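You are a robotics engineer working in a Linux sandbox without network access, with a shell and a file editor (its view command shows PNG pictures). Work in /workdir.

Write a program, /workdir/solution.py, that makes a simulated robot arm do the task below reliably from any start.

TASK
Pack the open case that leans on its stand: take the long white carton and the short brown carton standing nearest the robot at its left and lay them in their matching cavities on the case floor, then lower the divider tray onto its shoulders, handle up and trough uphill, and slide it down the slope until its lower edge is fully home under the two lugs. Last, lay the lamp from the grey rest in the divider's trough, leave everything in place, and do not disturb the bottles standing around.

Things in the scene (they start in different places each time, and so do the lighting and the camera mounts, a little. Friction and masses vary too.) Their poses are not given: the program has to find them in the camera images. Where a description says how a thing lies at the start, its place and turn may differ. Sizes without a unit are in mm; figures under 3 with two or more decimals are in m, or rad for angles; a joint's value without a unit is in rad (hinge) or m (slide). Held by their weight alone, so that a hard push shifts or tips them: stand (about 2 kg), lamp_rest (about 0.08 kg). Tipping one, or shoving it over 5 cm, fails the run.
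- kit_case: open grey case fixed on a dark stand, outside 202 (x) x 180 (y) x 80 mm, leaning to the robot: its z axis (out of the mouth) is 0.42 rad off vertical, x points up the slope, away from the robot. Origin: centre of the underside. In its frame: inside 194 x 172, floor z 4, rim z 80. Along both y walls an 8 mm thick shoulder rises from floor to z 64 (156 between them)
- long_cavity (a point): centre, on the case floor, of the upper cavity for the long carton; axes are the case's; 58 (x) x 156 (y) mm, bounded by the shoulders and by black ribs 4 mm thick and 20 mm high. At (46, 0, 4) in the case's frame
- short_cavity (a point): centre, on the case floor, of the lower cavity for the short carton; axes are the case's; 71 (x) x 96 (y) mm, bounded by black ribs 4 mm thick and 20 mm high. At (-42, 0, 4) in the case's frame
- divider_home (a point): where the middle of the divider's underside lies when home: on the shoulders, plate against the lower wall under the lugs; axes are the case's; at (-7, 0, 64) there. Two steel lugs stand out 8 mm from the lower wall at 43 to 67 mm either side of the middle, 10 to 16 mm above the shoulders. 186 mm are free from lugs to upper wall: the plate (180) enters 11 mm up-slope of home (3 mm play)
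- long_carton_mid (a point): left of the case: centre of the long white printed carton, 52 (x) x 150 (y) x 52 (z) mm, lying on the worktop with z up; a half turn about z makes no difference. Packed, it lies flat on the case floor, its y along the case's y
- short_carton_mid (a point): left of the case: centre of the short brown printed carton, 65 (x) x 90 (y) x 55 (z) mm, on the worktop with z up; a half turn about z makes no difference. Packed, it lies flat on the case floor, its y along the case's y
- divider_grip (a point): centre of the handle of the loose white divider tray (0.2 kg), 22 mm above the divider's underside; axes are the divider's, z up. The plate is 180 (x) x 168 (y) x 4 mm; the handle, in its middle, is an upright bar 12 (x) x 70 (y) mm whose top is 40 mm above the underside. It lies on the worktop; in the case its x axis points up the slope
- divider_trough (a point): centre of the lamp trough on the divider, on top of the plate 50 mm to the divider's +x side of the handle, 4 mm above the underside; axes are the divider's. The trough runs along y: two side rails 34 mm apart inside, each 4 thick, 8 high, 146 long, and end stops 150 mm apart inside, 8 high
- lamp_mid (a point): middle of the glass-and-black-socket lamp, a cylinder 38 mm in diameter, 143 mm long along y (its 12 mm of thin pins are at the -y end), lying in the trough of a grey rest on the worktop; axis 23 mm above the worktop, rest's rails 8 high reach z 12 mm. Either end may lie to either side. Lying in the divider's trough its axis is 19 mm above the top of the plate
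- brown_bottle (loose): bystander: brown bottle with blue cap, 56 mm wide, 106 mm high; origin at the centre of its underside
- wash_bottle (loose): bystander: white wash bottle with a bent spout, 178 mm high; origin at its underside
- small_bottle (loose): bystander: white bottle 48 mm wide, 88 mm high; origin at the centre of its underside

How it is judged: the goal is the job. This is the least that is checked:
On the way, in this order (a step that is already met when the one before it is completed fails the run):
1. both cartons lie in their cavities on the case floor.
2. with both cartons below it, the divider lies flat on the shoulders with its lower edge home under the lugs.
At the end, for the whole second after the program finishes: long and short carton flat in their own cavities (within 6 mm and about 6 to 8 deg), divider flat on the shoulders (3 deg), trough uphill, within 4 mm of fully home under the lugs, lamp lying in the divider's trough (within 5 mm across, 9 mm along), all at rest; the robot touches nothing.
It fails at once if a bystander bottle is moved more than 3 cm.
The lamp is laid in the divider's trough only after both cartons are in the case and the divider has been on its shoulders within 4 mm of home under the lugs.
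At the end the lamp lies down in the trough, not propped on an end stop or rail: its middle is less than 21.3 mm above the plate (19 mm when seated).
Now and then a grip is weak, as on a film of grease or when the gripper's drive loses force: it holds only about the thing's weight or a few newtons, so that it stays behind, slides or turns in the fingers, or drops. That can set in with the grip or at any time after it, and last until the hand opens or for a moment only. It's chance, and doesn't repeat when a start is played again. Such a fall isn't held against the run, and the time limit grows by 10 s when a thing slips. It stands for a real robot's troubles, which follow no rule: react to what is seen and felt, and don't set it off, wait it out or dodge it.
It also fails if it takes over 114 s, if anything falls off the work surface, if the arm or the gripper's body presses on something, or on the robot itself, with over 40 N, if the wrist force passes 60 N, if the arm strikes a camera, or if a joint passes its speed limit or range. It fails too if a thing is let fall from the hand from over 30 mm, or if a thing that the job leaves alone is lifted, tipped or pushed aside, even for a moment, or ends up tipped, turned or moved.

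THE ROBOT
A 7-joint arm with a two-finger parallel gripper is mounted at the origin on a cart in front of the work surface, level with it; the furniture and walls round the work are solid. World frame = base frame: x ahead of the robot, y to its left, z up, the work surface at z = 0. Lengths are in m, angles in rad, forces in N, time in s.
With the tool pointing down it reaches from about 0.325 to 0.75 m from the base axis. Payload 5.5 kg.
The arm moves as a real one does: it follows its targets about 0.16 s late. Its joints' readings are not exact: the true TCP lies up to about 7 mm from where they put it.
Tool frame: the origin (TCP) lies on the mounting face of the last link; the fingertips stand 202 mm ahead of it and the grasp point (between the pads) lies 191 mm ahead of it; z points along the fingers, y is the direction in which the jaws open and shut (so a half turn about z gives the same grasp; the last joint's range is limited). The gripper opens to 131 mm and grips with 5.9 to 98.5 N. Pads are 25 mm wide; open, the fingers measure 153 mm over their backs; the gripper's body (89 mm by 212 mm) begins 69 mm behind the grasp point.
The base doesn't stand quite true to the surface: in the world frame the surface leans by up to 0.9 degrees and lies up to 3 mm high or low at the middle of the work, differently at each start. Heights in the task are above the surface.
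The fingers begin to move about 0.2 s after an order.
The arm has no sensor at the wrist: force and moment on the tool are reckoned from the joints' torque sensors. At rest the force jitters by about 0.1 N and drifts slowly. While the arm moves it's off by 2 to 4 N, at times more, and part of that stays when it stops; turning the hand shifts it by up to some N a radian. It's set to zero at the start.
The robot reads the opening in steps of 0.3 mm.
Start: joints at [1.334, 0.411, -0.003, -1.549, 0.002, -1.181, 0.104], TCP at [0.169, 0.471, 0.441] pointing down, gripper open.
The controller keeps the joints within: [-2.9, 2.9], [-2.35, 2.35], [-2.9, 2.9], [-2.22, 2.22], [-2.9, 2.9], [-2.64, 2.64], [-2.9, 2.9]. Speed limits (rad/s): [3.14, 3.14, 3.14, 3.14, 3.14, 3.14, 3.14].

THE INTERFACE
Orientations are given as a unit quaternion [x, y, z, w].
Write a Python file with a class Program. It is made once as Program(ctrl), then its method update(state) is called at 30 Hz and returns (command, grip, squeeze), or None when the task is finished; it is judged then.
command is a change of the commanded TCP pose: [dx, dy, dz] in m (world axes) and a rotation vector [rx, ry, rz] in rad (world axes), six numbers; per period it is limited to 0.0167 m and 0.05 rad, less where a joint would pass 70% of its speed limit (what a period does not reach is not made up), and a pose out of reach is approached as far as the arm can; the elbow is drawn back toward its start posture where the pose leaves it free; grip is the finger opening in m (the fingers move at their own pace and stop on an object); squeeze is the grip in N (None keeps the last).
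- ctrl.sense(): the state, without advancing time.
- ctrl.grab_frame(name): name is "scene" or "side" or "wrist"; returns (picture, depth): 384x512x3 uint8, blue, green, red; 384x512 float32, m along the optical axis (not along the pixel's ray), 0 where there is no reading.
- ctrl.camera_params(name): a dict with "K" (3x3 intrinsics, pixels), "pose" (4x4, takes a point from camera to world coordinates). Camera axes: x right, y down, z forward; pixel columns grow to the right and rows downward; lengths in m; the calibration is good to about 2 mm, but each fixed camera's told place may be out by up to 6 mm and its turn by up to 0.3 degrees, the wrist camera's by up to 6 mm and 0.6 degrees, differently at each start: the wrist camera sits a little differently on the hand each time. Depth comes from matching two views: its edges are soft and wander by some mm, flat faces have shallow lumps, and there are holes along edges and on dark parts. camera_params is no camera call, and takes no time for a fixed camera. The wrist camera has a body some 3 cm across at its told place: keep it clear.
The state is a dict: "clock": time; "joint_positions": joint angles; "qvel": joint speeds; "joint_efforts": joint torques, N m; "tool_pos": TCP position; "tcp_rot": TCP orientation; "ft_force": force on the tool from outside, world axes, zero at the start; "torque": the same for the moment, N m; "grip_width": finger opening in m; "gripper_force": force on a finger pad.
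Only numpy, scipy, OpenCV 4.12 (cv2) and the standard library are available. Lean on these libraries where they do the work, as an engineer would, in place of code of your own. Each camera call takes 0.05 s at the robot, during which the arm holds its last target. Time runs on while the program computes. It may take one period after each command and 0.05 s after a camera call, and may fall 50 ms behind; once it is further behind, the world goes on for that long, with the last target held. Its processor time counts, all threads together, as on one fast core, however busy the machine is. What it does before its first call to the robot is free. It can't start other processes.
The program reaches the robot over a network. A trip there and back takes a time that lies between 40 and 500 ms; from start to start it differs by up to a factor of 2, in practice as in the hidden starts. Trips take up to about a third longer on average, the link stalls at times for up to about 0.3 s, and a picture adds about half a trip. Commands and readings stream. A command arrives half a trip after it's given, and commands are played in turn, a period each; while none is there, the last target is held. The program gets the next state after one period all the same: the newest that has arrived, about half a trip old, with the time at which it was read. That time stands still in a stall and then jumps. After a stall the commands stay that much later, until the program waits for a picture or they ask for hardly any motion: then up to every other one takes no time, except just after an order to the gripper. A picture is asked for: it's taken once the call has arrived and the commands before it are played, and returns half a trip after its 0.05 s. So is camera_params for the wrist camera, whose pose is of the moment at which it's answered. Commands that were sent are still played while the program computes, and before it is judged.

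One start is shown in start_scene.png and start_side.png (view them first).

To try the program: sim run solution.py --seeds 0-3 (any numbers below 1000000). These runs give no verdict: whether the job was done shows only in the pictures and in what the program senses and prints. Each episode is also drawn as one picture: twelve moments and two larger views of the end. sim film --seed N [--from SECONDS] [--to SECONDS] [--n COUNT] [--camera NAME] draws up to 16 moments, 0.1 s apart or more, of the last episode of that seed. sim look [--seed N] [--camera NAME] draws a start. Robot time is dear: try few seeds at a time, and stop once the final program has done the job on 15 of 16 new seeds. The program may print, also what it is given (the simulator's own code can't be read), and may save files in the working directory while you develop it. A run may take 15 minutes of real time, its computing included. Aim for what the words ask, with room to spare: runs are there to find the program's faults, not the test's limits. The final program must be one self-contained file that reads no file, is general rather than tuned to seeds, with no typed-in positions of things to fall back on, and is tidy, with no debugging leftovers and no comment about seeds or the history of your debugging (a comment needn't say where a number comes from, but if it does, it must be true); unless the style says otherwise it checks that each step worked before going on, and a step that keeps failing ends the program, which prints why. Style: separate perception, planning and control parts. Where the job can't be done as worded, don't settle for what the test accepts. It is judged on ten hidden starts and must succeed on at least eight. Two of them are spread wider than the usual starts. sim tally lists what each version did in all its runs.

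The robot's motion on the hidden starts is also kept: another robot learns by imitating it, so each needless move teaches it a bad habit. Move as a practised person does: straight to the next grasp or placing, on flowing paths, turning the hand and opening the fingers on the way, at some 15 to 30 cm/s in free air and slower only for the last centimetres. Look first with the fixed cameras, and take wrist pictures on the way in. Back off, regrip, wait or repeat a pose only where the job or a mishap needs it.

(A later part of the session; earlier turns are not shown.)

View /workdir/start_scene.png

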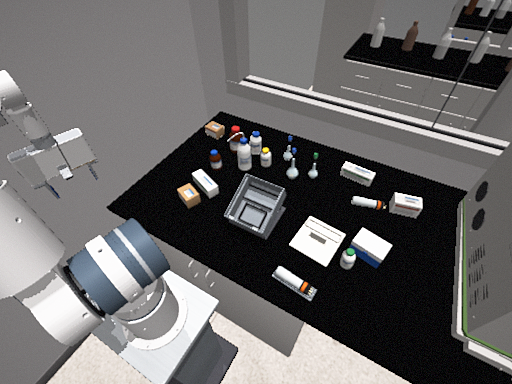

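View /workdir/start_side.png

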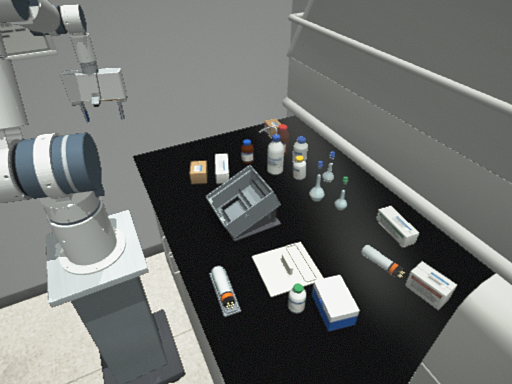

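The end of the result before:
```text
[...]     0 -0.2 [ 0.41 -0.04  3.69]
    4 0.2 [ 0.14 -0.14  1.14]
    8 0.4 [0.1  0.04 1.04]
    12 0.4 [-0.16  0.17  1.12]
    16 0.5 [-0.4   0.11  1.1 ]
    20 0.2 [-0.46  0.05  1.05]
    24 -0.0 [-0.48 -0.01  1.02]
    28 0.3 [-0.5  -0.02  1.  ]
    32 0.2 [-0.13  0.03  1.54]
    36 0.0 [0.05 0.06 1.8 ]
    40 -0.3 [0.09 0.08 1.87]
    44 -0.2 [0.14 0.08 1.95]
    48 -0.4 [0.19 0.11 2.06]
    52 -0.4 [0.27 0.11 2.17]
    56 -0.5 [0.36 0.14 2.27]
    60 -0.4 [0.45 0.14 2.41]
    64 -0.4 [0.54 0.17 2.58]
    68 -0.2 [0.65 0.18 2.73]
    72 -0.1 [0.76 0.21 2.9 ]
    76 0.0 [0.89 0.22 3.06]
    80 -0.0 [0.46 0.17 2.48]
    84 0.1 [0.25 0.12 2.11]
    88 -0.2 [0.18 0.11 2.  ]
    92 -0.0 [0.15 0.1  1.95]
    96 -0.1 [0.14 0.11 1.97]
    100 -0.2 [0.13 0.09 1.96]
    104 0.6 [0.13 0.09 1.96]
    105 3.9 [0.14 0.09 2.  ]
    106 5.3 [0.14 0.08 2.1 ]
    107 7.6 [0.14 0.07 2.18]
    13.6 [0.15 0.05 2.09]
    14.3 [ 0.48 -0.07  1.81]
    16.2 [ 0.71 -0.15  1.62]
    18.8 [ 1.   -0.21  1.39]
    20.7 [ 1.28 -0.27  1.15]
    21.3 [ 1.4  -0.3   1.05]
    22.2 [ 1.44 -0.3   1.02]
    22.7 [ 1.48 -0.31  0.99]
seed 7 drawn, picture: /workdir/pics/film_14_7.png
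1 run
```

```bash
cd /workdir; python3 - <<'E'
s=open('parts/2_perc.py').read()
s=s.replace("""        hessian = firmness.copy()
        gradient = firmness @ np.r_[guess[:3, 3] - pose[:3, 3], rotation_between(pose, guess)]
""","""        hessian, gradient = damping.copy(), np.zeros(6)
""").replace("firmness = ","damping = ").replace("lean = 1e-4 if","lean = 1e-6 if")
s=s.replace("np.log(image.astype(np.float32) + 40)","image.astype(np.float32)").replace("> 0.012)","> 1.5)")
open('parts/2_perc.py','w').write(s)
E
OMP_NUM_THREADS=1 python3 dev/t2.py
cat > dev/t4.py <<'E'
import pickle
exec(open('parts/1_model.py').read()+open('parts/2_perc.py').read())
log,pics=pickle.load(open('data/ex0.pkl','rb'))
a=np.zeros((900,1500,3),np.uint8);a[...,1]=50
for tag,n,im,dp,p,st,st2 in pics:
    H=shift(*st['tool_pos']);H[:3,:3]=Rotation.from_quat(st['tcp_rot']).as_matrix();H=H@shift(z=.191)
    v=View(im,dp,p['K'],inv(H)@p['pose']);m=np.all(abs(v.points-[0,0,-.12])<[.12,.125,.14],axis=1)
    if n=='wrist' and tag!='div':continue
    Q=v.points[m]*3000
    for q,c in zip(Q,v.colours[m]):
        c=(0,0,255) if n=='wrist' else c.tolist()
        cv2.circle(a,(int(q[0]+375),int(q[2]+800)),1,c,-1);cv2.circle(a,(int(q[1]+1125),int(q[2]+800)),1,c,-1)
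cv2.rectangle(a,(375-134,800-207),(375+134,100),(0,255,255));cv2.rectangle(a,(1125-318,800-207),(1125+318,100),(0,255,255))
cv2.imwrite('pics/b.png',a)
E
python3 dev/t4.py
```

View /workdir/pics/b.png

```text
short [-2.2  1.9 -0.9]
  table [-9.2 15.3  7. ]
   short carton [420.5 320.7  36.4] [2947.8    0.     0. ] 0.78 h 28.4
   short carton [425.4 328.9  35.8] [2927.1  -11.7  -11.5] 0.86 h 27.6
   short carton [424.9 330.3  35.8] [2940.4  -10.3  -12.2] 0.9 h 27.6
   t 0.06 edges 91 [-2.5  2.5  2.5]
   depth 0.08554552834145299 0.942676296343444
long [-1.9  1.7 -0.9]
  table [-7.7 12.7  9.4]
   long carton [620.5 239.1  34.3] [262.4   0.    0. ] 0.74 h 26.7
   long carton [626.1 250.   33.8] [225.9   5.3  10.8] 0.87 h 26.1
   long carton [626.6 252.3  34. ] [167.8   0.    6.5] 0.88 h 26.3
   t 0.061 edges 136 [ 5.  5. 10.]
   depth 0.20783839303197815 0.844632741174528
   short carton [420.5 320.7  36.4] [2947.8    0.     0. ] 0.82 h 26.3
   short carton [424.6 329.4  37.8] [2948.2   -8.9   -8.9] 0.91 h 27.6
   short carton [425.1 331.1  37.9] [2948.6   -6.4   -7.4] 0.91 h 27.7
   t 0.062 edges 142 [0.  2.5 5. ]
   depth 0.25332564709350786 1.005239662908444
case13 [-2.   1.3 -1.5]
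  table [-3.7 14.   8.4]
   case [662.8 -79.8  56.9] [-193.9 -420.     0. ] 0.76 h 52.1
   case [665.4 -80.1  57.8] [-198.8 -412.8   15.1] 0.83 h 53.0
   case [665.  -79.7  57.8] [-200.1 -408.    14.3] 0.82 h 53.0
   t 0.096 edges 474 [-7.5  0.   6.8]
   depth 0.2894911841088723 1.3053884003143643
case5 [-1.6  0.9 -1.8]
  table [-5.1 12.8  8.6]
   case [662.8 -79.8  56.9] [-193.9 -420.     0. ] 0.8 h 52.7
   case [665.7 -80.3  57.1] [-197.5 -412.9   12.2] 0.88 h 52.9
   case [665.7 -79.9  56.8] [-196.3 -409.7   13.9] 0.89 h 52.6
   t 0.097 edges 385 [-7.5 -2.5  2.5]
   depth 0.015238588201898216 1.2089621399689445
div [-1.9  1.7 -1.1]
  table [-2.   5.5  5.5]
   divider [ 540.1 -388.9    0.4] [144.4   0.    0. ] 0.85 h -1.8
   divider [ 548.1 -390.4    1.7] [146.4   1.5   8.6] 0.92 h -0.6
   divider [ 547.7 -388.7    2. ] [148.4   1.3   4.2] 0.91 h -0.3
   t 0.093 edges 212 [0.  2.5 5. ]
   depth 0.3320419354217205 0.929188242736547
lamp [ 392.7 -234.5   24.1] [-36.8 -30.6 -23.8]
lamp [-0.8  1.3 -9.2]
  table [-2.2  8.7  6.6]
   lamp [ 383.3 -227.    28.8] [-160.1    0.     0. ] 0.27 h 25.1
   lamp [ 393.7 -222.1   24.9] [-164.5 -263.1   41. ] 0.92 h 21.1
   lamp [ 393.6 -222.3   24.8] [-161.4 -217.1   41.8] 0.93 h 21.0
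   t 0.061 edges 63 [-15.  -12.5   4.5]
   depth 0.05918886517689815 1.112851801369682
```

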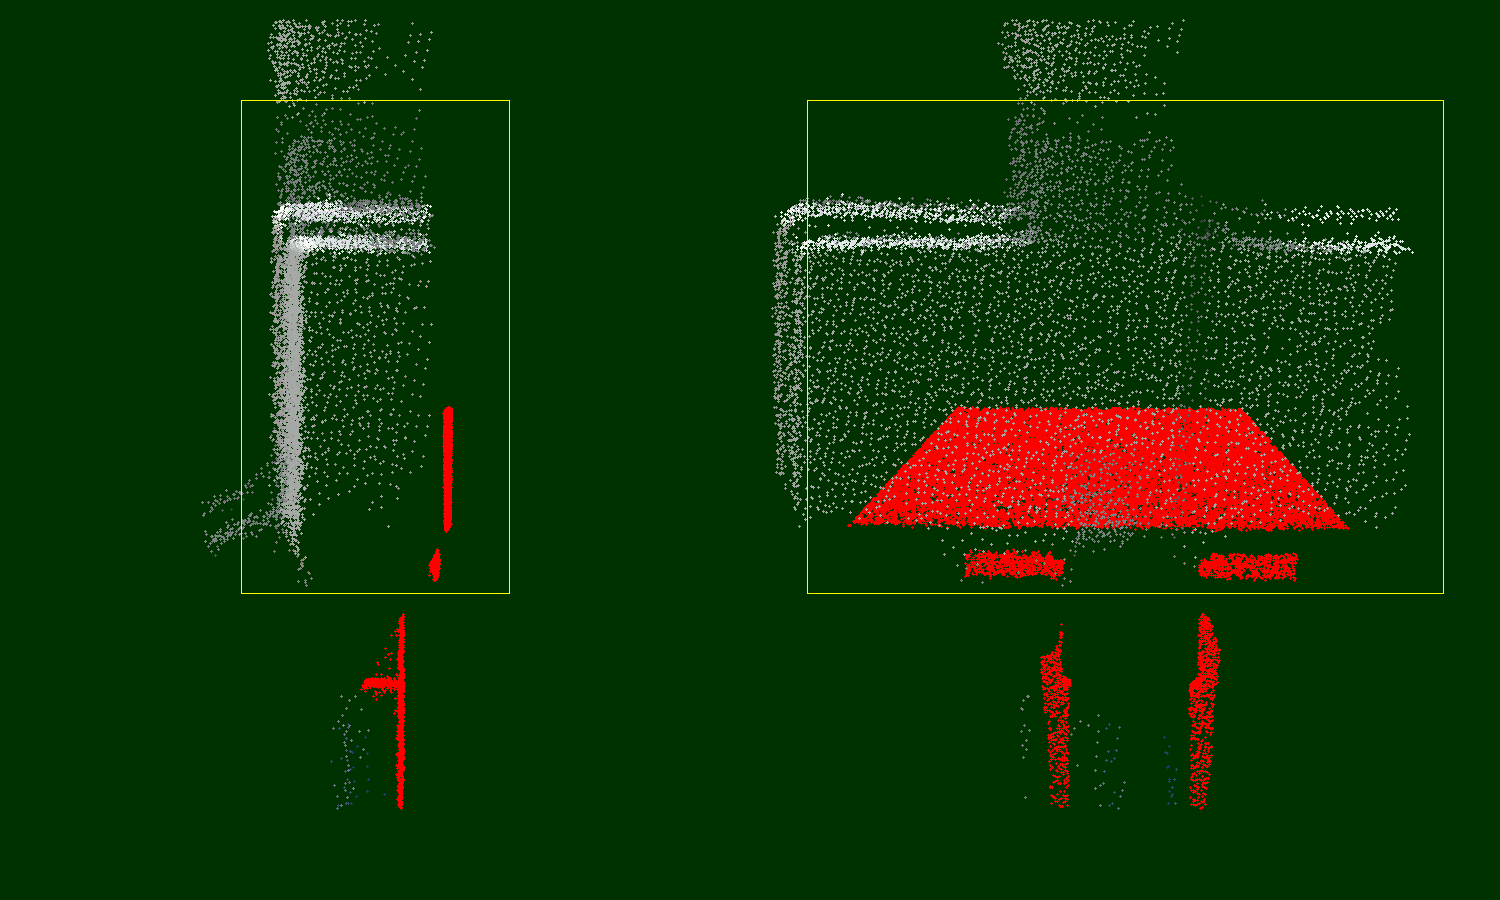

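```bash
cd /workdir; python3 - <<'E'
s=open('parts/1_model.py').read()
s=s.replace("""                skin += [(point, normal) for point in points[bare]]
""","""                bounds = points.min(axis=0), points.max(axis=0)
                skin += [(point, normal, *bounds) for point in points[bare]]
""").replace("self.skin, self.normals = np.array(skin)","self.skin, self.normals, self.face_low, self.face_high = np.array(skin)")
s=s.replace("""    STEP = 3 * MM

    def __init__(self, *parts):
        self.parts = parts
        gap = 0.3 * MM
""","""    def __init__(self, *parts):
        self.parts = parts
        gap = 0.3 * MM
""").replace("part.faces(self.STEP)","part.faces(4 * MM)").replace("part.edges(self.STEP)","part.edges(3 * MM)")
s=s[:s.index("GRASP_POINT = ")]+'''LAMP_BAND = -37 * MM                                                             # orange ring

GRASP_POINT = 191 * MM      # ahead of the TCP
FINGERTIP = 11 * MM         # ahead of the grasp point
MAX_OPENING = 131 * MM


def hand_boxes(opening):
    """Low and high corners, in the hand frame, of the fingers, the body and its bracket."""
    half = opening / MM / 2
    return MM * np.array([[(-12.5, half, -69), (12.5, half + 11, 11)],
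                          [(-12.5, -half - 11, -69), (12.5, -half, 11)],
                          [(-45, -106, -190), (45, 106, -69)],
                          [(-65, -20, -110), (-45, 20, -78)]])


def hand_points(opening):
    """Points over the leading faces of the hand."""
    return np.array([(x, y, high[2]) for low, high in hand_boxes(opening)
                     for x in spaced(low[0], high[0], 15 * MM)
                     for y in spaced(low[1], high[1], 15 * MM)])


def distance_to_hand(points, opening):
    """Distance of points in the hand frame from each of the hand's boxes."""
    low, high = hand_boxes(opening).transpose(1, 0, 2)
    return np.linalg.norm(points[:, None] - np.clip(points[:, None], low, high), axis=2)


@dataclass(eq=False)
class Grasp:
    hand: np.ndarray        # in the item's frame
    width: float
    cost: float


def grasps(across, width, heights, slides=(0,), tilts=(0,), cost=0.0):
    """Grasps from above with the jaws along an axis of the item; the first of each list is best."""
    along = np.cross(Z, across)
    return [Grasp(frame(height * MM * Z + slide * MM * along, side * across, -Z) @ turn(tilt * Y),
                  width * MM, cost + abs(height - heights[0]) / 30 + abs(slide) / 40 + 2 * abs(tilt))
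            for side, height, slide, tilt in itertools.product(SIDES, heights, slides, tilts)]


@dataclass(eq=False)
class Item:
    name: str
    shape: Shape
    host: str               # the thing it is packed into
    seat: np.ndarray        # its packed pose in the host's frame
    let_go: np.ndarray      # where it is released, in the host's frame
    approach: float         # height over that from which it is aimed
    tolerance: tuple        # largest accepted error along x, y, z (mm) and in angle
    grasps: list
    reversible: bool = True     # a half turn about z makes no difference


LONG = Item("long carton", LONG_CARTON, "case", shift(46 * MM, 0, 30 * MM),
            shift(46 * MM, 0, 31.5 * MM), 95 * MM, (4.5, 4.5, 3.5, 0.07),
            grasps(X, 52, (11, 20), (0, -15, 15, -30, 30), (0, -0.3, 0.3)))
SHORT = Item("short carton", SHORT_CARTON, "case", shift(-42 * MM, 0, 31.5 * MM),
             shift(-42 * MM, 0, 33 * MM), 95 * MM, (4.5, 4.5, 3.5, 0.09),
             grasps(X, 65, (11, 21), (0, -15, 15), (0, -0.3, 0.3))
             + grasps(Y, 90, (11, 21), (0,), (0, -0.3, 0.3), cost=0.5))
TRAY = Item("divider", DIVIDER, "case", shift(-7 * MM, 0, 64 * MM),
            shift(4 * MM, 0, 65.5 * MM), 35 * MM, (2.5, 3.5, 2.5, 0.035),
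            grasps(X, 12, (24,), (0,), (0, -0.3, 0.3)), reversible=False)
BULB = Item("lamp", LAMP, "divider", shift(50 * MM, 0, 23 * MM),
            shift(49.5 * MM, 0, 24.5 * MM), 55 * MM, (4, 8, 2.2, 0.05),
            grasps(X, 38, (3,), (0, -15, 15), (0, -0.3, 0.3)))
ITEMS = {item.name: item for item in (LONG, SHORT, TRAY, BULB)}
SHAPES = {"case": CASE, **{name: item.shape for name, item in ITEMS.items()}}

'''
open('parts/1_model.py','w').write(s)

s=open('parts/2_perc.py').read()
a=s.index("def match_surface");b=s.index("def match_outline")
s=s[:a]+'''def match_surface(shape, index, points):
    """The points' feet on the faces of the given skin samples, the way to them, and how far."""
    normals = shape.normals[index]
    above = np.sum((points - shape.skin[index]) * normals, axis=1, keepdims=True)
    feet = np.clip(points - above * normals, shape.face_low[index], shape.face_high[index])
    return feet, unit(points - feet), np.linalg.norm(points - feet, axis=1)


'''+s[b:]
s=s.replace("""    facing = np.any([shape.facing(apply(inv(guess), view.eye)) for view in views], axis=0)
    skin, normals = shape.skin[facing], shape.normals[facing]
    tree = cKDTree(skin, balanced_tree=False)
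""","""    facing = np.flatnonzero(np.any([shape.facing(apply(inv(guess), view.eye)) for view in views], 0))
    tree = cKDTree(shape.skin[facing], balanced_tree=False)
""").replace("""        terms = [(*match_surface(skin, normals, tree, apply(inv(pose), points)), gate, 3 * MM)]
        if contour and gate < 5 * MM:
            terms.append((*match_outline(shape, pose, views[0], gate), gate, 0.7 * MM))
""","""        local = apply(inv(pose), points)
        terms = [(*match_surface(shape, facing[tree.query(local)[1]], local),
                  max(gate, 3 * MM), 3 * MM)]
        if contour and gate < 5 * MM:
            terms.append((*match_outline(shape, pose, views[0], gate), gate, 0.7 * MM))
""").replace("LAMP_BAND = -37 * MM\n\n\n","").replace("gates[0])], 1500)","gates[0])], 1000)")
s=s.replace("[15, 12, 10, 8, 6, 4.5, 4, 3, 2.5, 2, 2]","[18, 15, 12, 10, 8, 6, 4.5, 3.5, 2.5, 2, 2]")
a=s.index("def survey");b=s.index("def camera_offset")
s=s[:a]+s[b:]+'''
def top_patch(points):
    """The largest flat patch among the points that faces upward, and its normal."""
    sample = thinned(points, 600)
    a, b, c = sample[np.random.default_rng(0).integers(len(sample), size=(3, 150))]
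    normals = unit(np.cross(b - a, c - a))
    normals *= np.sign(normals[:, 2:])
    on = np.abs(sample @ normals.T - np.sum(a * normals, axis=1)) < 2 * MM
    best = np.argmax(on.sum(axis=0) * (normals[:, 2] > 0.6))
    patch = points[np.abs((points - a[best]) @ normals[best]) < 2.5 * MM]
    return max(clusters(patch, CELL), key=len, default=patch), normals[best]


def resting_guesses(item, points, orange):
    """Poses in which the item could give rise to a cluster of points."""
    if item is BULB:
        middle = points.mean(axis=0)
        axis = np.linalg.eigh(np.cov((points - middle).T))[1][:, 2]
        band = orange[np.linalg.norm(orange - middle, axis=1) < 0.09]
        if len(band) < 10:
            return []
        ring = np.median(band - middle, axis=0) @ axis
        pose = frame(middle + ring * axis, -np.sign(ring) * axis, Z - axis[2] * axis)
        return [pose @ shift(y=-LAMP_BAND, z=-14 * MM)]
    patch, up = top_patch(points)
    top, _ = bounding_rectangle(patch, up if up[2] > 0.6 else Z)
    if item is TRAY:
        return [divider_heading(top @ shift(z=-4 * MM), points)]
    size = item.shape.high
    return [top @ shift(z=-size[2]),
            top @ shift(z=-size[0]) @ turn(np.pi / 2 * Y),
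            top @ shift(z=-size[1]) @ turn(np.pi / 2 * Z) @ turn(np.pi / 2 * X)]


class Scene:
    """Where everything is believed to be: poses by name, and a cloud of what stands up."""

    def __init__(self, views):
        planes = [fit_worktop(view.points[in_work_area(view.points)]) for view in views]
        self.worktop = np.mean(planes, axis=0)
        for view, plane in zip(views, planes):
            view.points[:, 2] += (height_over(plane, view.points)
                                  - height_over(self.worktop, view.points))
            view.keep(self.over_bench(view.points))
        points = np.vstack([view.points for view in views])
        colours = np.vstack([view.colours for view in views])
        heights = height_over(self.worktop, points)
        self.cloud = self.sparse(points[heights > 15 * MM])
        self.poses = dict.fromkeys(SHAPES)
        self.poses["case"] = find_case(views, points, heights)
        if self.poses["case"] is None:
            return
        in_case = apply(inv(self.poses["case"]), points)
        loose = in_work_area(points) & ~CASE.in_bounds(in_case, 10 * MM)
        white, brown = loose & is_white(colours), loose & is_brown(colours)
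        for item, chosen in ((LONG, white), (SHORT, brown)):
            chosen = chosen & (in_case[:, 1] > 0)
            self.poses[item.name] = find_carton(item.shape, points[chosen], heights[chosen])
        self.poses["divider"] = find_divider(points, white & (heights < 12 * MM))
        self.poses["lamp"] = find_lamp(points[white], heights[white],
                                       points[loose & is_orange(colours)])
        self.starts = dict(self.poses)
        self.fixtures = cKDTree(self.without(self.cloud, SHAPES, 20 * MM))

    def over_bench(self, points):
        heights = height_over(self.worktop, points)
        return ((points[:, 0] > 0.2) & (np.linalg.norm(points, axis=1) < 1.1)
                & (heights > -15 * MM) & (heights < 0.215))

    @staticmethod
    def sparse(points):
        cells = (points / CELL).astype(np.int64) @ [1 << 20, 1 << 10, 1]
        return points[np.unique(cells, return_index=True)[1]]

    def without(self, points, names, margin):
        """The points that do not belong to the named things."""
        for name in names:
            if self.poses[name] is not None:
                points = points[~explained(SHAPES[name], self.poses[name], points, margin)]
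        return points

    def in_case(self, pose):
        return CASE.in_bounds(apply(inv(self.poses["case"]), pose[:3, 3]), [0.01, 0.01, 0.06])

    def up_from(self, pose):
        """The direction in which a thing lying at this pose comes free."""
        return self.poses["case"][:3, 2] if self.in_case(pose) else Z

    def take_in(self, view):
        """Strip the worktop from a wrist picture and renew the cloud where the picture sees."""
        view.keep(self.over_bench(view.points) | (view.points[:, 2] > 0.2))
        light = view.colours.min(axis=1) > 90
        view.heights = height_over(fit_worktop(view.points[~light]), view.points)
        standing = (view.heights > 8 * MM) | light
        view.keep(standing)
        view.heights = view.heights[standing]
        self.cloud = self.sparse(np.vstack([self.cloud[~(view.behind(self.cloud) > 6 * MM)],
                                            view.points[view.heights > 15 * MM][::3]]))

    def forget(self, name):
        """The item has been lifted from where it lay."""
        self.cloud = self.without(self.cloud, [name], 8 * MM)
        self.poses[name] = None

    def points_for(self, name, view):
        """The picture's points that may belong to the named thing."""
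        points = view.points if name == "divider" else view.points[view.heights > 15 * MM]
        return self.without(points, [other for other in SHAPES if other != name], 2.5 * MM)

    def fit(self, name, guess, view, points, level=False):
        """The refined pose and how well the picture agrees with it."""
        pose = fit_pose(SHAPES[name], guess, [view], points, FINE, level, contour=True)
        if name == "lamp":
            axis = pose[:3, 1]
            pose = frame(pose[:3, 3], axis, guess[:3, 2] - axis * (axis @ guess[:3, 2]))
        return pose, agreement(SHAPES[name], pose, view)

    def measure(self, name, view, level=False):
        """Refine a pose from a wrist picture; False if the thing is not where it was thought."""
        pose, score = self.fit(name, self.poses[name], view, self.points_for(name, view), level)
        if score > CONFIRMED:
            self.poses[name] = pose
        return score > CONFIRMED

    def strays(self, name, view):
        """Clusters in reach that neither a known thing nor the fixed clutter accounts for."""
        points = self.without(self.points_for(name, view), set(SHAPES) - {name}, 5 * MM)
        points = thinned(points[in_work_area(points)], 8000)
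        points = points[np.isinf(self.fixtures.query(points, distance_upper_bound=12 * MM)[0])]
        return sorted(clusters(points, CELL, least=60), key=len, reverse=True)[:3]

    def search(self, item, view):
        """Find an item anywhere in a wrist picture, however it lies."""
        orange = view.points[is_orange(view.colours)]
        points = self.points_for(item.name, view)
        best, most = None, 0
        for cluster in self.strays(item.name, view):
            for guess in resting_guesses(item, cluster, orange):
                pose, score = self.fit(item.name, guess, view, points)
                share = explained(item.shape, pose, cluster, 3 * MM).mean()
                if score > CONFIRMED and share > 0.5 and score * share * len(cluster) > most:
                    best, most = pose, score * share * len(cluster)
        if best is not None:
            if item is BULB:
                axis, up = best[:3, 1], self.up_from(best)
                best = frame(best[:3, 3], axis, up - axis * (axis @ up))
            self.poses[item.name] = best
        return best is not None

    def measure_held(self, item, hand, grasp, view):
        """The grasp as it really is, allowing for a slide or a turn between the pads."""
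        points = self.points_for(item.name, view)
        for tilt, sag in ((0, 0), (0, 12), (-0.4, 6), (0.4, 6), (-0.8, 6), (0.8, 6),
                          (-1.3, 6), (1.3, 6)):
            guess = hand @ turn(tilt * Y) @ shift(z=sag * MM) @ inv(grasp.hand)
            pose, score = self.fit(item.name, guess, view, points)
            if score > CONFIRMED:
                self.cloud = self.cloud[~explained(item.shape, pose, self.cloud, 8 * MM)]
                free = ~explained(item.shape, pose, view.points, 5 * MM)
                view.keep(free)
                view.heights = view.heights[free]
                return Grasp(inv(pose) @ hand, grasp.width, grasp.cost)
        return None

    def seat_error(self, item):
        """Offset from its seat along the host's axes (mm), and the angle it is out by."""
        pose = inv(self.poses[item.host] @ item.seat) @ self.poses[item.name]
        axes = [1] if item is BULB else [0, 1, 2]
        cosines = np.diag(pose)[axes]
        angle = np.arccos(min(1, np.min(np.abs(cosines) if item.reversible else cosines)))
        return np.r_[pose[:3, 3] / MM, angle]
'''
s=s.replace('''def find_divider(points, heights):
    """The widest white patch on the worktop, up to a quarter turn."""
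    patch = max(clusters(points[heights < 12 * MM]), key=len, default=None)
    if patch is None:
        return None
    pose, sides = bounding_rectangle(patch)
    return pose @ shift(z=-4 * MM) if sides[0] > 0.12 else None
''','''def find_divider(points, white_and_low):
    """The widest white patch on the worktop."""
    patch = max(clusters(points[white_and_low]), key=len, default=None)
    if patch is None:
        return None
    pose, sides = bounding_rectangle(patch)
    return divider_heading(pose @ shift(z=-4 * MM), points) if sides[0] > 0.12 else None
''').replace("CELL = 4 * MM\n","CELL = 4 * MM\nCONFIRMED = 0.7                 # least agreement between a pose and a wrist picture\n")
open('parts/2_perc.py','w').write(s)
E
cat > parts/3_plan.py <<'E'

# ======================================================================================
# Planning
# ======================================================================================

JOINT_AXES = np.array([Z, Y, Z, -Y, Z, -Y, Z])
LINKS = np.array([0.3554 * Z, 0.1194 * Y, 0.4363 * Z, -0.0977 * Y, 0.3494 * Z, -0.0742 * Y,
                  0.1821 * Z])
JOINT_LIMITS = np.array([2.9, 2.35, 2.9, 2.22, 2.9, 2.64, 2.9])
START_POSTURE = np.array([1.334, 0.411, -0.003, -1.549, 0.002, -1.181, 0.104])

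HOVER = 105 * MM            # height over a grasp from which the item is looked at
HEADROOM = 25 * MM          # kept over obstacles on the way
ELBOW_ROOM = 20 * MM        # kept beside them
RELEASE_GAP = 3.5 * MM      # how far each finger opens to let go
FREE_SPEED = 0.27


def kinematics(joints):
    """The hand pose and its Jacobian."""
    pose, axes, origins = np.eye(4), [], []
    for axis, link, angle in zip(JOINT_AXES, LINKS, joints):
        axes.append(pose[:3, :3] @ axis)
        origins.append(pose[:3, 3])
        pose = pose @ turn(axis * angle) @ shift(*link)
    pose = pose @ turn(np.pi * Z) @ shift(z=GRASP_POINT)
    return pose, np.hstack([np.cross(axes, pose[:3, 3] - origins), axes]).T


def wrist_turn(hand):
    """Roughly the last joint's angle at a hand pose."""
    heading = np.arctan2(hand[1, 3], hand[0, 3]) - np.arctan2(-hand[0, 1], hand[1, 1]) + np.pi
    return (heading + np.pi) % (2 * np.pi) - np.pi


def reachable(hand):
    """Whether the arm can take the hand there without its joints running into their stops."""
    joints = START_POSTURE.copy()
    joints[0], joints[6] = np.arctan2(hand[1, 3], hand[0, 3]), wrist_turn(hand)
    limits = JOINT_LIMITS - [0, 0, 1.9, 0.01, 1.3, 0, 0.08]
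    for _ in range(25):
        pose, jacobian = kinematics(joints)
        error = np.r_[hand[:3, 3] - pose[:3, 3], rotation_between(pose, hand)]
        if np.linalg.norm(error) < 1e-3:
            return True
        pushed_out = (np.abs(joints) >= limits) & (joints * (jacobian.T @ error) > 0)
        jacobian[:, pushed_out] = 0
        step = jacobian.T @ np.linalg.solve(jacobian @ jacobian.T + 1e-4 * np.eye(6), error)
        joints = np.clip(joints + step * min(1, 0.4 / max(np.abs(step).max(), 1e-9)), -limits, limits)
    return False


def hand_rotation(start, goal):
    """The rotation between two hand poses, the way round that the last joint allows."""
    rotation = rotation_between(start, goal)
    swing = np.arctan2(goal[1, 3], goal[0, 3]) - np.arctan2(start[1, 3], start[0, 3])
    about_z = swing - (wrist_turn(goal) - wrist_turn(start))
    if abs(about_z - rotation[2]) > np.pi:
        rotation *= 1 - 2 * np.pi / np.linalg.norm(rotation)
    return rotation


def raised(pose, offset):
    return shift(*offset) @ pose


def placing_pose(item, grasp, scene, near):
    """The hand pose for letting go that turns least from another; None if there is none."""
    host = scene.poses[item.host]
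    options = [host @ item.let_go @ turn(half * np.pi * Z) @ grasp.hand
               for half in range(1 + item.reversible)]
    outline = hand_points(grasp.width + 2 * RELEASE_GAP)
    for hand in sorted(options, key=lambda hand: np.linalg.norm(hand_rotation(near, hand))):
        fits = all(SHAPES[name].outside(apply(inv(scene.poses[name]) @ hand, outline)).min() > 0
                   for name in {"case", item.host})
        if fits and hand[:3, 2] @ host[:3, 2] < -0.8 and reachable(hand):
            return hand
    return None


def crowding(hand, opening, up, obstacles):
    """A cost that grows as obstacles come near the hand on its way down to a grasp."""
    room = np.array([5, 5, 14, 14]) * MM
    cost = 0.0
    for height in (0, 0.04):
        distances = distance_to_hand(apply(inv(raised(hand, height * up)), obstacles), opening)
        cost += np.sum(np.maximum(1 - distances / room, 0) ** 2)
    return 0.25 * cost


def choose_grasp(item, scene, current):
    """The plainest grasp that is clear and can be placed: (grasp, hand pose, finger opening)."""
    pose = scene.poses[item.name]
    up = scene.up_from(pose)
    obstacles = scene.cloud[np.linalg.norm(scene.cloud[:, :2] - pose[:2, 3], axis=1) < 0.22]
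    obstacles = scene.without(obstacles, [item.name], 10 * MM)
    options = []
    for grasp in item.grasps:
        hand = pose @ grasp.hand
        if hand[:3, 2] @ up < -0.65:
            turning = 0.4 * np.linalg.norm(hand_rotation(current, hand))
            options += [(grasp.cost + turning + extra, grasp, hand, grasp.width + 2 * gap)
                        for gap, extra in ((12 * MM, 0.0), (5 * MM, 0.25))]
    best, least = None, np.inf
    for cost, grasp, hand, opening in sorted(options, key=lambda option: option[0]):
        if cost >= least:
            break
        cost += crowding(hand, opening, up, obstacles)
        if cost < least and reachable(hand) and placing_pose(item, grasp, scene, hand) is not None:
            best, least = (grasp, hand, opening), cost
    return best


def skyline(scene):
    """A function that gives the height of whatever stands at or near places."""
    cell, corner = 2 * CELL, np.array([-0.4, -1.2])
    grid = np.zeros((200, 300))

    def cells(points):
        return tuple(np.clip((points[:, :2] - corner) // cell, 0, np.array(grid.shape) - 1)
                     .astype(int).T)
    points = np.vstack([scene.cloud, apply(scene.poses["case"], CASE.edge)])
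    np.maximum.at(grid, cells(points), points[:, 2])
    grid = ndimage.maximum_filter(grid, 2 * int(ELBOW_ROOM / cell) + 1)
    return lambda points: grid[cells(points)]


def transfer(start, goal, outline, scene):
    """Waypoints (pose, speed) of the lowest arch that takes the outline's points over everything."""
    shares = np.linspace(0, 1, 25)
    rotation, travel = hand_rotation(start, goal), goal[:3, 3] - start[:3, 3]
    heights = skyline(scene)
    poses, lift = [], []
    for share in shares:
        pose = raised(start, share * travel)
        pose[:3, :3] = turn(share * rotation)[:3, :3] @ start[:3, :3]
        points = apply(pose, outline)
        poses.append(pose)
        lift.append(np.max(heights(points) + HEADROOM - points[:, 2]))
    # The goal is known to be free, however near it is to things.
    distance = np.linalg.norm(travel[:2])
    lift = np.array(lift) - max(lift[-1], 0) * np.clip(1 - (1 - shares) * distance / 0.08, 0, 1)
    lift = np.maximum(lift, 0.3 * distance * shares * (1 - shares))
    hull = ConvexHull(np.vstack([np.column_stack([shares, lift]), [(0, -1), (1, -1)]]))
    crest = np.sort(hull.vertices[hull.vertices < len(shares)])
    lift = np.interp(shares, shares[crest], lift[crest]) if len(crest) else lift
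    return [(raised(pose, up * Z), FREE_SPEED) for pose, up in zip(poses, lift)] + [(goal, FREE_SPEED)]


def timed(start, waypoints, period, blend):
    """One hand pose a period along the waypoints, with corners rounded over the blend time."""
    turn_rate = 1.0
    poses = np.array([start] + [pose for pose, _ in waypoints])
    quaternions = Rotation.from_matrix(poses[:, :3, :3]).as_quat()
    times = [0.0]
    for k, (pose, speed) in enumerate(waypoints):
        quaternions[k + 1] *= np.copysign(1, quaternions[k + 1] @ quaternions[k])
        lengths = [np.linalg.norm(apply(pose, point) - apply(poses[k], point))
                   for point in (0 * Z, -GRASP_POINT * Z)]
        times.append(times[-1] + max(lengths[0] / speed, lengths[1] / 0.42,
                                     angle_between(poses[k], pose) / turn_rate, 1e-6))
    window = np.hanning(round(blend / period) + 2)[1:-1]
    ticks = np.arange(2 - len(window), times[-1] / period + len(window)) * period
    samples = np.column_stack([
        np.convolve(np.interp(ticks, times, values), window / window.sum(), "valid")
        for values in np.hstack([poses[:, :3, 3], quaternions]).T])
    path = np.tile(np.eye(4), (len(samples), 1, 1))
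    path[:, :3, 3], path[:, :3, :3] = samples[:, :3], Rotation.from_quat(samples[:, 3:]).as_matrix()
    return path

E
cat > parts/4_ctrl.py <<'E'

# ======================================================================================
# Control
# ======================================================================================

PERIOD = 1 / 30
SQUEEZE = 22.0              # low enough that a jammed thing slips before the wrist is overloaded
LIGHT_SQUEEZE = 6.0
BLOCKED = 10.0              # force that means something is in the way
ATTEMPTS = 4


class Mishap(Exception):
    """A step went wrong in a way that another attempt may mend."""


class Failure(Exception):
    """The job cannot go on."""


class Arm:
    """Streams hand poses. The moving methods are generators that yield one command a period."""

    def __init__(self, ctrl):
        self.ctrl = ctrl
        self.state = ctrl.sense()
        self.target = kinematics(START_POSTURE)[0]
        self.opening, self.squeeze = MAX_OPENING, SQUEEZE
        self.mount = self.matrix = None

    @property
    def hand(self):
        pose = shift(*self.state["tool_pos"])
        pose[:3, :3] = Rotation.from_quat(self.state["tcp_rot"]).as_matrix()
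        return pose @ shift(z=GRASP_POINT)

    def step_to(self, pose):
        tcp = -GRASP_POINT * Z
        command = np.r_[apply(pose, tcp) - apply(self.target, tcp),
                        rotation_between(self.target, pose)]
        self.target = pose
        return command

    def pause(self, seconds, until=lambda: False):
        for _ in range(round(seconds / PERIOD)):
            if until():
                return
            yield np.zeros(6)

    def follow(self, waypoints, blend=0.3, stop=lambda: False, brake=0):
        """Run along waypoints; True if it got there, False if it was stopped.

        When stopped it slows to rest along the path over as many periods as brake says.
        """
        path = timed(self.target, waypoints, PERIOD, blend)
        for k, pose in enumerate(path):
            if stop():
                if brake:
                    rest = [(later, FREE_SPEED) for later in path[k:k + brake // 2]]
                    velocity = rest[-1][0][:3, 3] - self.target[:3, 3]
                    for share in np.linspace(1, 0, brake + 1)[:-1]:
                        yield self.step_to(raised(self.target, share * velocity / (brake // 2)))
                return False
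            yield self.step_to(pose)
        return True

    def force_guard(self, limit=BLOCKED):
        """A test for a force on the hand beyond what it feels now."""
        rest = self.state["ft_force"].copy()
        return lambda: np.linalg.norm(self.state["ft_force"] - rest) > limit

    def holds(self, grasp):
        return abs(self.state["grip_width"] - grasp.width) < 5 * MM

    def close(self):
        self.opening, self.squeeze = 0.0, SQUEEZE
        yield from self.pause(1.5, lambda: self.state["gripper_force"] > 0.5 * SQUEEZE
                              or self.state["grip_width"] < 2 * MM)

    def open(self, opening):
        self.opening = opening
        yield from self.pause(1.5, lambda: self.state["grip_width"] > opening - 2 * MM)

    def fixed_view(self, name):
        camera = self.ctrl.camera_params(name)
        return View(*self.ctrl.grab_frame(name), camera["K"], camera["pose"])

    def look(self):
        """A wrist picture at rest, without the hand's own points."""
        yield from self.pause(0.13)
        image, depth = self.ctrl.grab_frame("wrist")
        self.state = self.ctrl.sense()
        hand, opening = self.hand, self.state["grip_width"]
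        if self.mount is None:
            camera = self.ctrl.camera_params("wrist")
            self.state = self.ctrl.sense()
            self.matrix, self.mount = camera["K"], inv(self.hand) @ camera["pose"]
            pads = View(image, depth, self.matrix, self.mount).points
            self.mount = raised(self.mount, -camera_offset(pads, opening))
        # Commands that the arm could not follow are lost, so trust the readings if far apart.
        if np.linalg.norm(hand[:3, 3] - self.target[:3, 3]) > 3 * MM:
            self.target = hand
        view = View(image, depth, self.matrix, hand @ self.mount, nearest=0.11)
        local = apply(inv(hand), view.points)
        across = np.abs(local[:, 1]) - opening / 2
        view.keep(~((np.abs(local[:, 0]) < 16 * MM) & (across > -2 * MM) & (across < 17 * MM)
                    & (local[:, 2] < FINGERTIP + 3 * MM)))
        return view


class Program:
    """The job, step by step."""

    def __init__(self, ctrl):
        self.arm = Arm(ctrl)
        self.scene = None
        self.steps = self.run()

    def update(self, state):
        self.arm.state = state
        command = next(self.steps, None)
        return None if command is None else (command, self.arm.opening, self.arm.squeeze)

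    def run(self):
        try:
            self.scene = Scene([self.arm.fixed_view(name) for name in ("scene", "side")])
            missing = [name for name, pose in self.scene.poses.items() if pose is None]
            if missing:
                raise Failure(f"cannot find the {missing[0]}")
            cartons = sorted((LONG, SHORT), key=lambda item: np.linalg.norm(
                self.scene.poses[item.name][:2, 3] - self.arm.target[:2, 3]))
            for item in (*cartons, TRAY, BULB):
                yield from self.pack(item)
            print("The case is packed.")
        except Failure as failure:
            print(f"Stopped: {failure}.")

    def pack(self, item):
        for _ in range(ATTEMPTS):
            try:
                grasp = yield from self.pick(item)
                yield from self.place(item, grasp)
                yield from self.check(item)
                return
            except Mishap as mishap:
                print(f"{item.name}: {mishap}")
        raise Failure(f"the {item.name} is not in place after {ATTEMPTS} attempts")

    def travel(self, goal, opening):
        """Take the empty hand over everything to a pose, setting the fingers on the way."""
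        outline = hand_points(max(opening, self.arm.opening))
        self.arm.opening = opening
        yield from self.arm.follow(transfer(self.arm.target, goal, outline, self.scene), blend=0.5)

    def look(self):
        view = yield from self.arm.look()
        self.scene.take_in(view)
        return view

    def plan_grasp(self, item):
        plan = choose_grasp(item, self.scene, self.arm.target)
        if plan is None:
            raise Failure(f"the {item.name} lies where it cannot be grasped")
        return (*plan, self.scene.up_from(self.scene.poses[item.name]))

    def pick(self, item):
        arm, scene = self.arm, self.scene
        grasp, hand, opening, up = self.plan_grasp(item)
        yield from self.travel(raised(hand, HOVER * up), opening)
        view = yield from self.look()
        if not (scene.measure(item.name, view) or scene.search(item, view)):
            yield from self.find_again(item, hand[:3, 3])
            raise Mishap("it was not where it was expected")
        grasp, hand, arm.opening, up = self.plan_grasp(item)
        above = raised(hand, 0.55 * HOVER * up)
        way = []
        if (np.linalg.norm(np.cross(hand[:3, 3] - arm.target[:3, 3], up)) > 35 * MM
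                or angle_between(hand, arm.target) > 0.5):
            way = transfer(arm.target, raised(hand, HOVER * up), hand_points(arm.opening), scene)
        way += [(above, 0.2), (raised(hand, 15 * MM * up), 0.18), (hand, 0.07)]
        if not (yield from arm.follow(way, stop=arm.force_guard())):
            yield from arm.follow([(above, 0.15)])
            raise Mishap("the fingers met something on the way down")
        yield from arm.close()
        if not arm.holds(grasp):
            yield from arm.open(opening)
            yield from arm.follow([(above, 0.15)])
            raise Mishap("the fingers did not close on it")
        return grasp

    def place(self, item, grasp):
        arm, scene = self.arm, self.scene
        source = scene.poses[item.name]
        goal = placing_pose(item, grasp, scene, arm.target)
        up = scene.poses["case"][:3, 2]
        # The divider would hide the case, so it stops short, with the camera looking past its edge.
        aim = raised(goal, item.approach * up) @ shift(x=-45 * MM if item is TRAY else 0)
        lift = (item.approach * up) if scene.in_case(source) else 25 * MM * Z
        scene.forget(item.name)
        outline = np.vstack([hand_points(grasp.width),
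                             apply(inv(grasp.hand), item.shape.edge[::3])])
        clear = raised(arm.target, lift)
        way = [(clear, 0.12)] + transfer(clear, aim, outline, scene)
        yield from arm.follow(way, 0.5, stop=lambda: not arm.holds(grasp), brake=8)
        for _ in range(ATTEMPTS):
            if not arm.holds(grasp):
                yield from self.after_drop(item, source)
            view = yield from self.look()
            if not arm.holds(grasp):
                yield from self.after_drop(item, source)
            seen = scene.measure_held(item, arm.hand, grasp, view)
            if not scene.measure(item.host, view, level=item is TRAY):
                raise Failure(f"the {item.host} is not where it was")
            goal = None if seen is None else placing_pose(item, seen, scene, arm.target)
            if goal is None:
                raise Failure(f"the {item.name} has turned too far in the fingers")
            grasp = seen
            if (yield from self.lower(item, grasp, goal)):
                break
            print(f"{item.name}: it met something on the way in")
            yield from arm.follow([(raised(goal, item.approach * up), 0.12), (aim, 0.12)])
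        else:
            raise Failure(f"the {item.name} does not go in")
        arm.squeeze = LIGHT_SQUEEZE
        yield from arm.open(grasp.width + 2 * RELEASE_GAP)
        scene.poses[item.name] = scene.poses[item.host] @ item.seat @ (
            inv(item.let_go) @ inv(scene.poses[item.host]) @ goal @ inv(grasp.hand))

    def lower(self, item, grasp, goal):
        """Line up over the opening and go straight in; False if something was in the way."""
        arm = self.arm
        up = self.scene.poses["case"][:3, 2]
        lined_up = raised(goal, (item.approach - 8 * MM) * up)
        way = [(lined_up, 0.15), (raised(goal, 12 * MM * up), 0.05 if item is TRAY else 0.11),
               (goal, 0.04)]
        blocked = arm.force_guard()
        yield from arm.follow(way, stop=blocked)
        yield from arm.pause(0.07)
        return not blocked()

    def slide_home(self, travel):
        """Push the divider down the slope by its handle; returns the way to free the finger."""
        arm = self.arm
        downhill = -self.scene.poses["case"][:3, 0]
        start = arm.target
        yield from arm.follow([(raised(start, (travel - 3 * MM) * downhill), 0.04),
                               (raised(start, (travel + 1 * MM) * downhill), 0.012)],
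                              blend=0.2, stop=arm.force_guard(6.0))
        yield from arm.pause(0.1)
        return [(raised(arm.target, -RELEASE_GAP * downhill), 0.025)]

    def check(self, item):
        arm, scene = self.arm, self.scene
        up = scene.poses["case"][:3, 2]
        way = []
        if item is TRAY:
            way = yield from self.slide_home(11 * MM + RELEASE_GAP)
        start = way[-1][0] if way else arm.target
        height = CASE_RIM + 75 * MM - apply(inv(scene.poses["case"]), start[:3, 3])[2]
        yield from arm.follow(way + [(raised(start, 25 * MM * up), 0.12),
                                     (raised(start, height * up), 0.22)])
        view = yield from self.look()
        if not scene.measure(item.host, view):
            raise Failure(f"the {item.host} is not where it was")
        if not (scene.measure(item.name, view) or scene.search(item, view)):
            yield from self.find_again(item, arm.hand[:3, 3])
        error = scene.seat_error(item)
        report = "{:.1f}, {:.1f}, {:.1f} mm and {:.3f} rad from its seat".format(*error)
        if np.any(np.abs(error) > item.tolerance):
            raise Mishap(f"it lies {report}")
        print(f"{item.name}: in place, {report}")

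    def after_drop(self, item, source):
        where = self.arm.hand[:3, 3]
        if np.linalg.norm(where[:2] - source[:2, 3]) < 40 * MM:
            self.scene.poses[item.name] = source
        else:
            yield from self.find_again(item, where)
        raise Mishap("it slipped out of the fingers")

    def find_again(self, item, where):
        self.scene.poses[item.name] = None
        lookout = frame([*where[:2], 0.26], X, -Z)
        yield from self.travel(lookout, MAX_OPENING)
        view = yield from self.look()
        if not self.scene.search(item, view):
            raise Failure(f"cannot find the {item.name}")
E
sed -i 's/from scipy.spatial import cKDTree/from scipy.spatial import ConvexHull, cKDTree/' parts/1_model.py
sed -i 's/def __init__(self, image, depth, matrix, pose):/def __init__(self, image, depth, matrix, pose, nearest=0.0):/; s/np.nonzero((depth > 0) \& (steepness < 9 \* depth \/ matrix\[0, 0\]))/np.nonzero((depth > nearest) \& (steepness < 9 * depth \/ matrix[0, 0]))/' parts/2_perc.py
cat parts/[1-4]*.py > solution.py
cat > dev/wrap.py <<'E'
import pickle,time,os,traceback
exec(open('/workdir/solution.py').read())
np.set_printoptions(precision=1,suppress=True,linewidth=200)
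Base=Program; REC=dict(states=[],views=[],fits=[],fixed=[]); 
_fit=Scene.fit
def fit(self,name,guess,view,points,level=False):
    p,s=_fit(self,name,guess,view,points,level)
    REC['fits'].append((len(REC['views'])-1,name,guess,p,s))
    print(f'      fit {name} score {s:.2f} moved',(inv(guess)@p)[:3,3]*1000,guess[:3,:3].T@rotation_between(guess,p)*1000)
    return p,s
Scene.fit=fit
_look=Arm.look
def look(self):
    v=yield from _look(self)
    print(f"   t={self.state['clock']:.2f} look",(self.hand[:3,3]-self.target[:3,3])*1000,'w',round(self.state['grip_width']*1000,1),'q',np.round(self.state['joint_positions'],2).tolist())
    REC['views'].append((v.image,v.depth,v.matrix,v.pose,self.hand,dict(self.state)))
    return v
Arm.look=look
_fv=Arm.fixed_view
def fv(self,n):
    v=_fv(self,n);REC['fixed'].append((v.image,v.depth,v.matrix,v.pose));return v
Arm.fixed_view=fv
_cg=choose_grasp
def choose_grasp(item,*a,**k):
    t=time.process_time();r=_cg(item,*a,**k)
    if r: print(f'      grasp {item.name} cost {r[0].cost:.2f} at',r[0].hand[:3,3]*1000,'z',r[0].hand[:3,2],'open',round(r[2]*1000),f'{time.process_time()-t:.2f}s')
    return r
class Program(Base):
    hook=None
    def update(s,st):
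        t=time.process_time()
        try: r=Base.update(s,st)
        except Exception: traceback.print_exc(file=__import__('sys').stdout); r=None
        if r is not None and s.hook: r=s.hook(st,r)
        REC['states'].append((st,s.arm.target,s.arm.opening,time.process_time()-t))
        if r is None:
            c=s.scene.starts['case'];tag='%d_%d'%(c[0,3]*1000,c[1,3]*1000)
            pickle.dump(REC,open(f'/workdir/data/run_{tag}.pkl','wb'));print('saved',tag)
        return r
E
cat > dev/t5.py <<'E'
import pickle,time
exec(open('solution.py').read())
np.set_printoptions(precision=2,suppress=True,linewidth=170)
for k in range(12):
    d=pickle.load(open(f'data/s{k}.pkl','rb'))
    sc=Scene([View(*d[n][:2],d[n][2]['K'],d[n][2]['pose']) for n in ('scene','side')])
    cur=kinematics(START_POSTURE)[0]
    print(k,len(sc.cloud),wrist_turn(cur))
    for it in ITEMS.values():
        t=time.time();r=choose_grasp(it,sc,cur);t=time.time()-t
        if r is None: print('   ',it.name,'NONE');continue
        cur=placing_pose(it,r[0],sc,r[1])
        print('   ',it.name,round(r[0].cost,2),r[0].hand[:3,3]*1000,r[0].hand[:3,2],round(r[2]*1000),'q7',round(wrist_turn(r[1]),2),round(wrist_turn(cur),2),round(t,2))
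E
OMP_NUM_THREADS=1 python3 dev/t5.py
```

```text
0 21823 0.0007232685632949654
    long carton 0.0 [ 0.  0. 11.] [ 0.  0. -1.] 76 q7 -1.47 -1.5 0.01
    short carton 0.0 [ 0.  0. 11.] [ 0.  0. -1.] 89 q7 -0.73 -1.49 0.01
    divider 0.0 [ 0.  0. 24.] [ 0.  0. -1.] 36 q7 -2.34 -1.49 0.01
    lamp 0.0 [0. 0. 3.] [ 0.  0. -1.] 62 q7 -1.95 -2.29 0.01
1 21766 0.0007232685632949654
    long carton 0.0 [ 0.  0. 11.] [ 0.  0. -1.] 76 q7 -1.02 -1.83 0.02
    short carton 0.0 [ 0.  0. 11.] [ 0.  0. -1.] 89 q7 -0.7 -1.86 0.01
    divider 0.0 [ 0.  0. 24.] [ 0.  0. -1.] 36 q7 -1.93 -1.85 0.01
    lamp 0.0 [0. 0. 3.] [ 0.  0. -1.] 62 q7 -2.46 -1.91 0.01
2 21677 0.0007232685632949654
    long carton 0.0 [ 0.  0. 11.] [ 0.  0. -1.] 76 q7 -0.72 -1.49 0.02
    short carton 0.0 [ 0.  0. 11.] [ 0.  0. -1.] 89 q7 -1.11 -1.48 0.01
    divider 0.0 [ 0.  0. 24.] [ 0.  0. -1.] 36 q7 -1.78 -1.48 0.01
    lamp 0.0 [0. 0. 3.] [ 0.  0. -1.] 62 q7 -1.94 -1.77 0.01
3 21801 0.0007232685632949654
    long carton 0.0 [ 0.  0. 11.] [ 0.  0. -1.] 76 q7 -0.65 -1.47 0.01
    short carton 0.0 [ 0.  0. 11.] [ 0.  0. -1.] 89 q7 -0.84 -1.46 0.01
    divider 0.0 [ 0.  0. 24.] [ 0.  0. -1.] 36 q7 -2.38 -1.46 0.01
    lamp 0.0 [0. 0. 3.] [ 0.  0. -1.] 62 q7 -2.23 -2.33 0.01
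4 21509 0.0007232685632949654
    long carton 0.0 [ 0.  0. 11.] [ 0.  0. -1.] 76 q7 -1.16 -1.32 0.01
    short carton 0.0 [ 0.  0. 11.] [ 0.  0. -1.] 89 q7 -0.9 -1.29 0.01
    divider 0.0 [ 0.  0. 24.] [ 0.  0. -1.] 36 q7 -2.06 -1.3 0.01
    lamp 0.0 [0. 0. 3.] [ 0.  0. -1.] 62 q7 -2.16 -2.03 0.01
5 20943 0.0007232685632949654
    long carton 0.0 [ 0.  0. 11.] [ 0.  0. -1.] 76 q7 -0.65 -1.44 0.01
    short carton 0.0 [ 0.  0. 11.] [ 0.  0. -1.] 89 q7 -1.29 -1.43 0.01
    divider 0.0 [ 0.  0. 24.] [ 0.  0. -1.] 36 q7 -1.76 -1.43 0.01
    lamp 0.0 [0. 0. 3.] [ 0.  0. -1.] 62 q7 -2.05 -1.75 0.01
6 20596 0.0007232685632949654
    long carton 0.0 [ 0.  0. 11.] [ 0.  0. -1.] 76 q7 -0.52 -1.3 0.01
    short carton 0.0 [ 0.  0. 11.] [ 0.  0. -1.] 89 q7 -0.99 -1.27 0.01
    divider 0.0 [ 0.  0. 24.] [ 0.  0. -1.] 36 q7 -1.81 -1.28 0.01
    lamp 0.0 [0. 0. 3.] [ 0.  0. -1.] 62 q7 -2.13 -1.79 0.01
7 21735 0.0007232685632949654
    long carton 0.0 [ 0.  0. 11.] [ 0.  0. -1.] 76 q7 -0.91 -1.66 0.01
    short carton 0.33 [ 0.  0. 21.] [ 0.  0. -1.] 89 q7 -0.69 -1.68 0.02
    divider 0.0 [ 0.  0. 24.] [ 0.  0. -1.] 36 q7 -1.9 -1.67 0.01
    lamp 0.0 [0. 0. 3.] [ 0.  0. -1.] 62 q7 -2.26 -1.87 0.01
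8 21062 0.0007232685632949654
    long carton 0.38 [ 0. 15. 11.] [ 0.  0. -1.] 76 q7 -1.28 -1.42 0.03
    short carton 0.0 [ 0.  0. 11.] [ 0.  0. -1.] 89 q7 -0.7 -1.43 0.01
    divider 0.0 [ 0.  0. 24.] [ 0.  0. -1.] 36 q7 -2.39 -1.44 0.01
    lamp 0.0 [0. 0. 3.] [ 0.  0. -1.] 62 q7 -1.97 -2.33 0.01
9 21749 0.0007232685632949654
    long carton 0.0 [ 0.  0. 11.] [ 0.  0. -1.] 76 q7 -0.94 -1.21 0.01
    short carton 0.0 [ 0.  0. 11.] [ 0.  0. -1.] 89 q7 -1.06 -1.15 0.01
    divider 0.0 [ 0.  0. 24.] [ 0.  0. -1.] 36 q7 -2.03 -1.17 0.01
    lamp 0.0 [0. 0. 3.] [ 0.  0. -1.] 62 q7 -2.47 -2.0 0.01
10 21341 0.0007232685632949654
    long carton 0.0 [ 0.  0. 11.] [ 0.  0. -1.] 76 q7 -0.89 -1.72 0.01
    short carton 0.0 [ 0.  0. 11.] [ 0.  0. -1.] 89 q7 -0.95 -1.75 0.01
    divider 0.0 [ 0.  0. 24.] [ 0.  0. -1.] 36 q7 -2.08 -1.74 0.01
    lamp 0.0 [0. 0. 3.] [ 0.  0. -1.] 62 q7 -2.25 -2.04 0.01
11 21616 0.0007232685632949654
    long carton 0.0 [ 0.  0. 11.] [ 0.  0. -1.] 76 q7 -1.2 -1.38 0.01
    short carton 0.0 [ 0.  0. 11.] [ 0.  0. -1.] 89 q7 -1.1 -1.36 0.01
    divider 0.0 [ 0.  0. 24.] [ 0.  0. -1.] 36 q7 -1.77 -1.37 0.01
    lamp 0.0 [0. 0. 3.] [ 0.  0. -1.] 62 q7 -1.97 -1.76 0.01
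```

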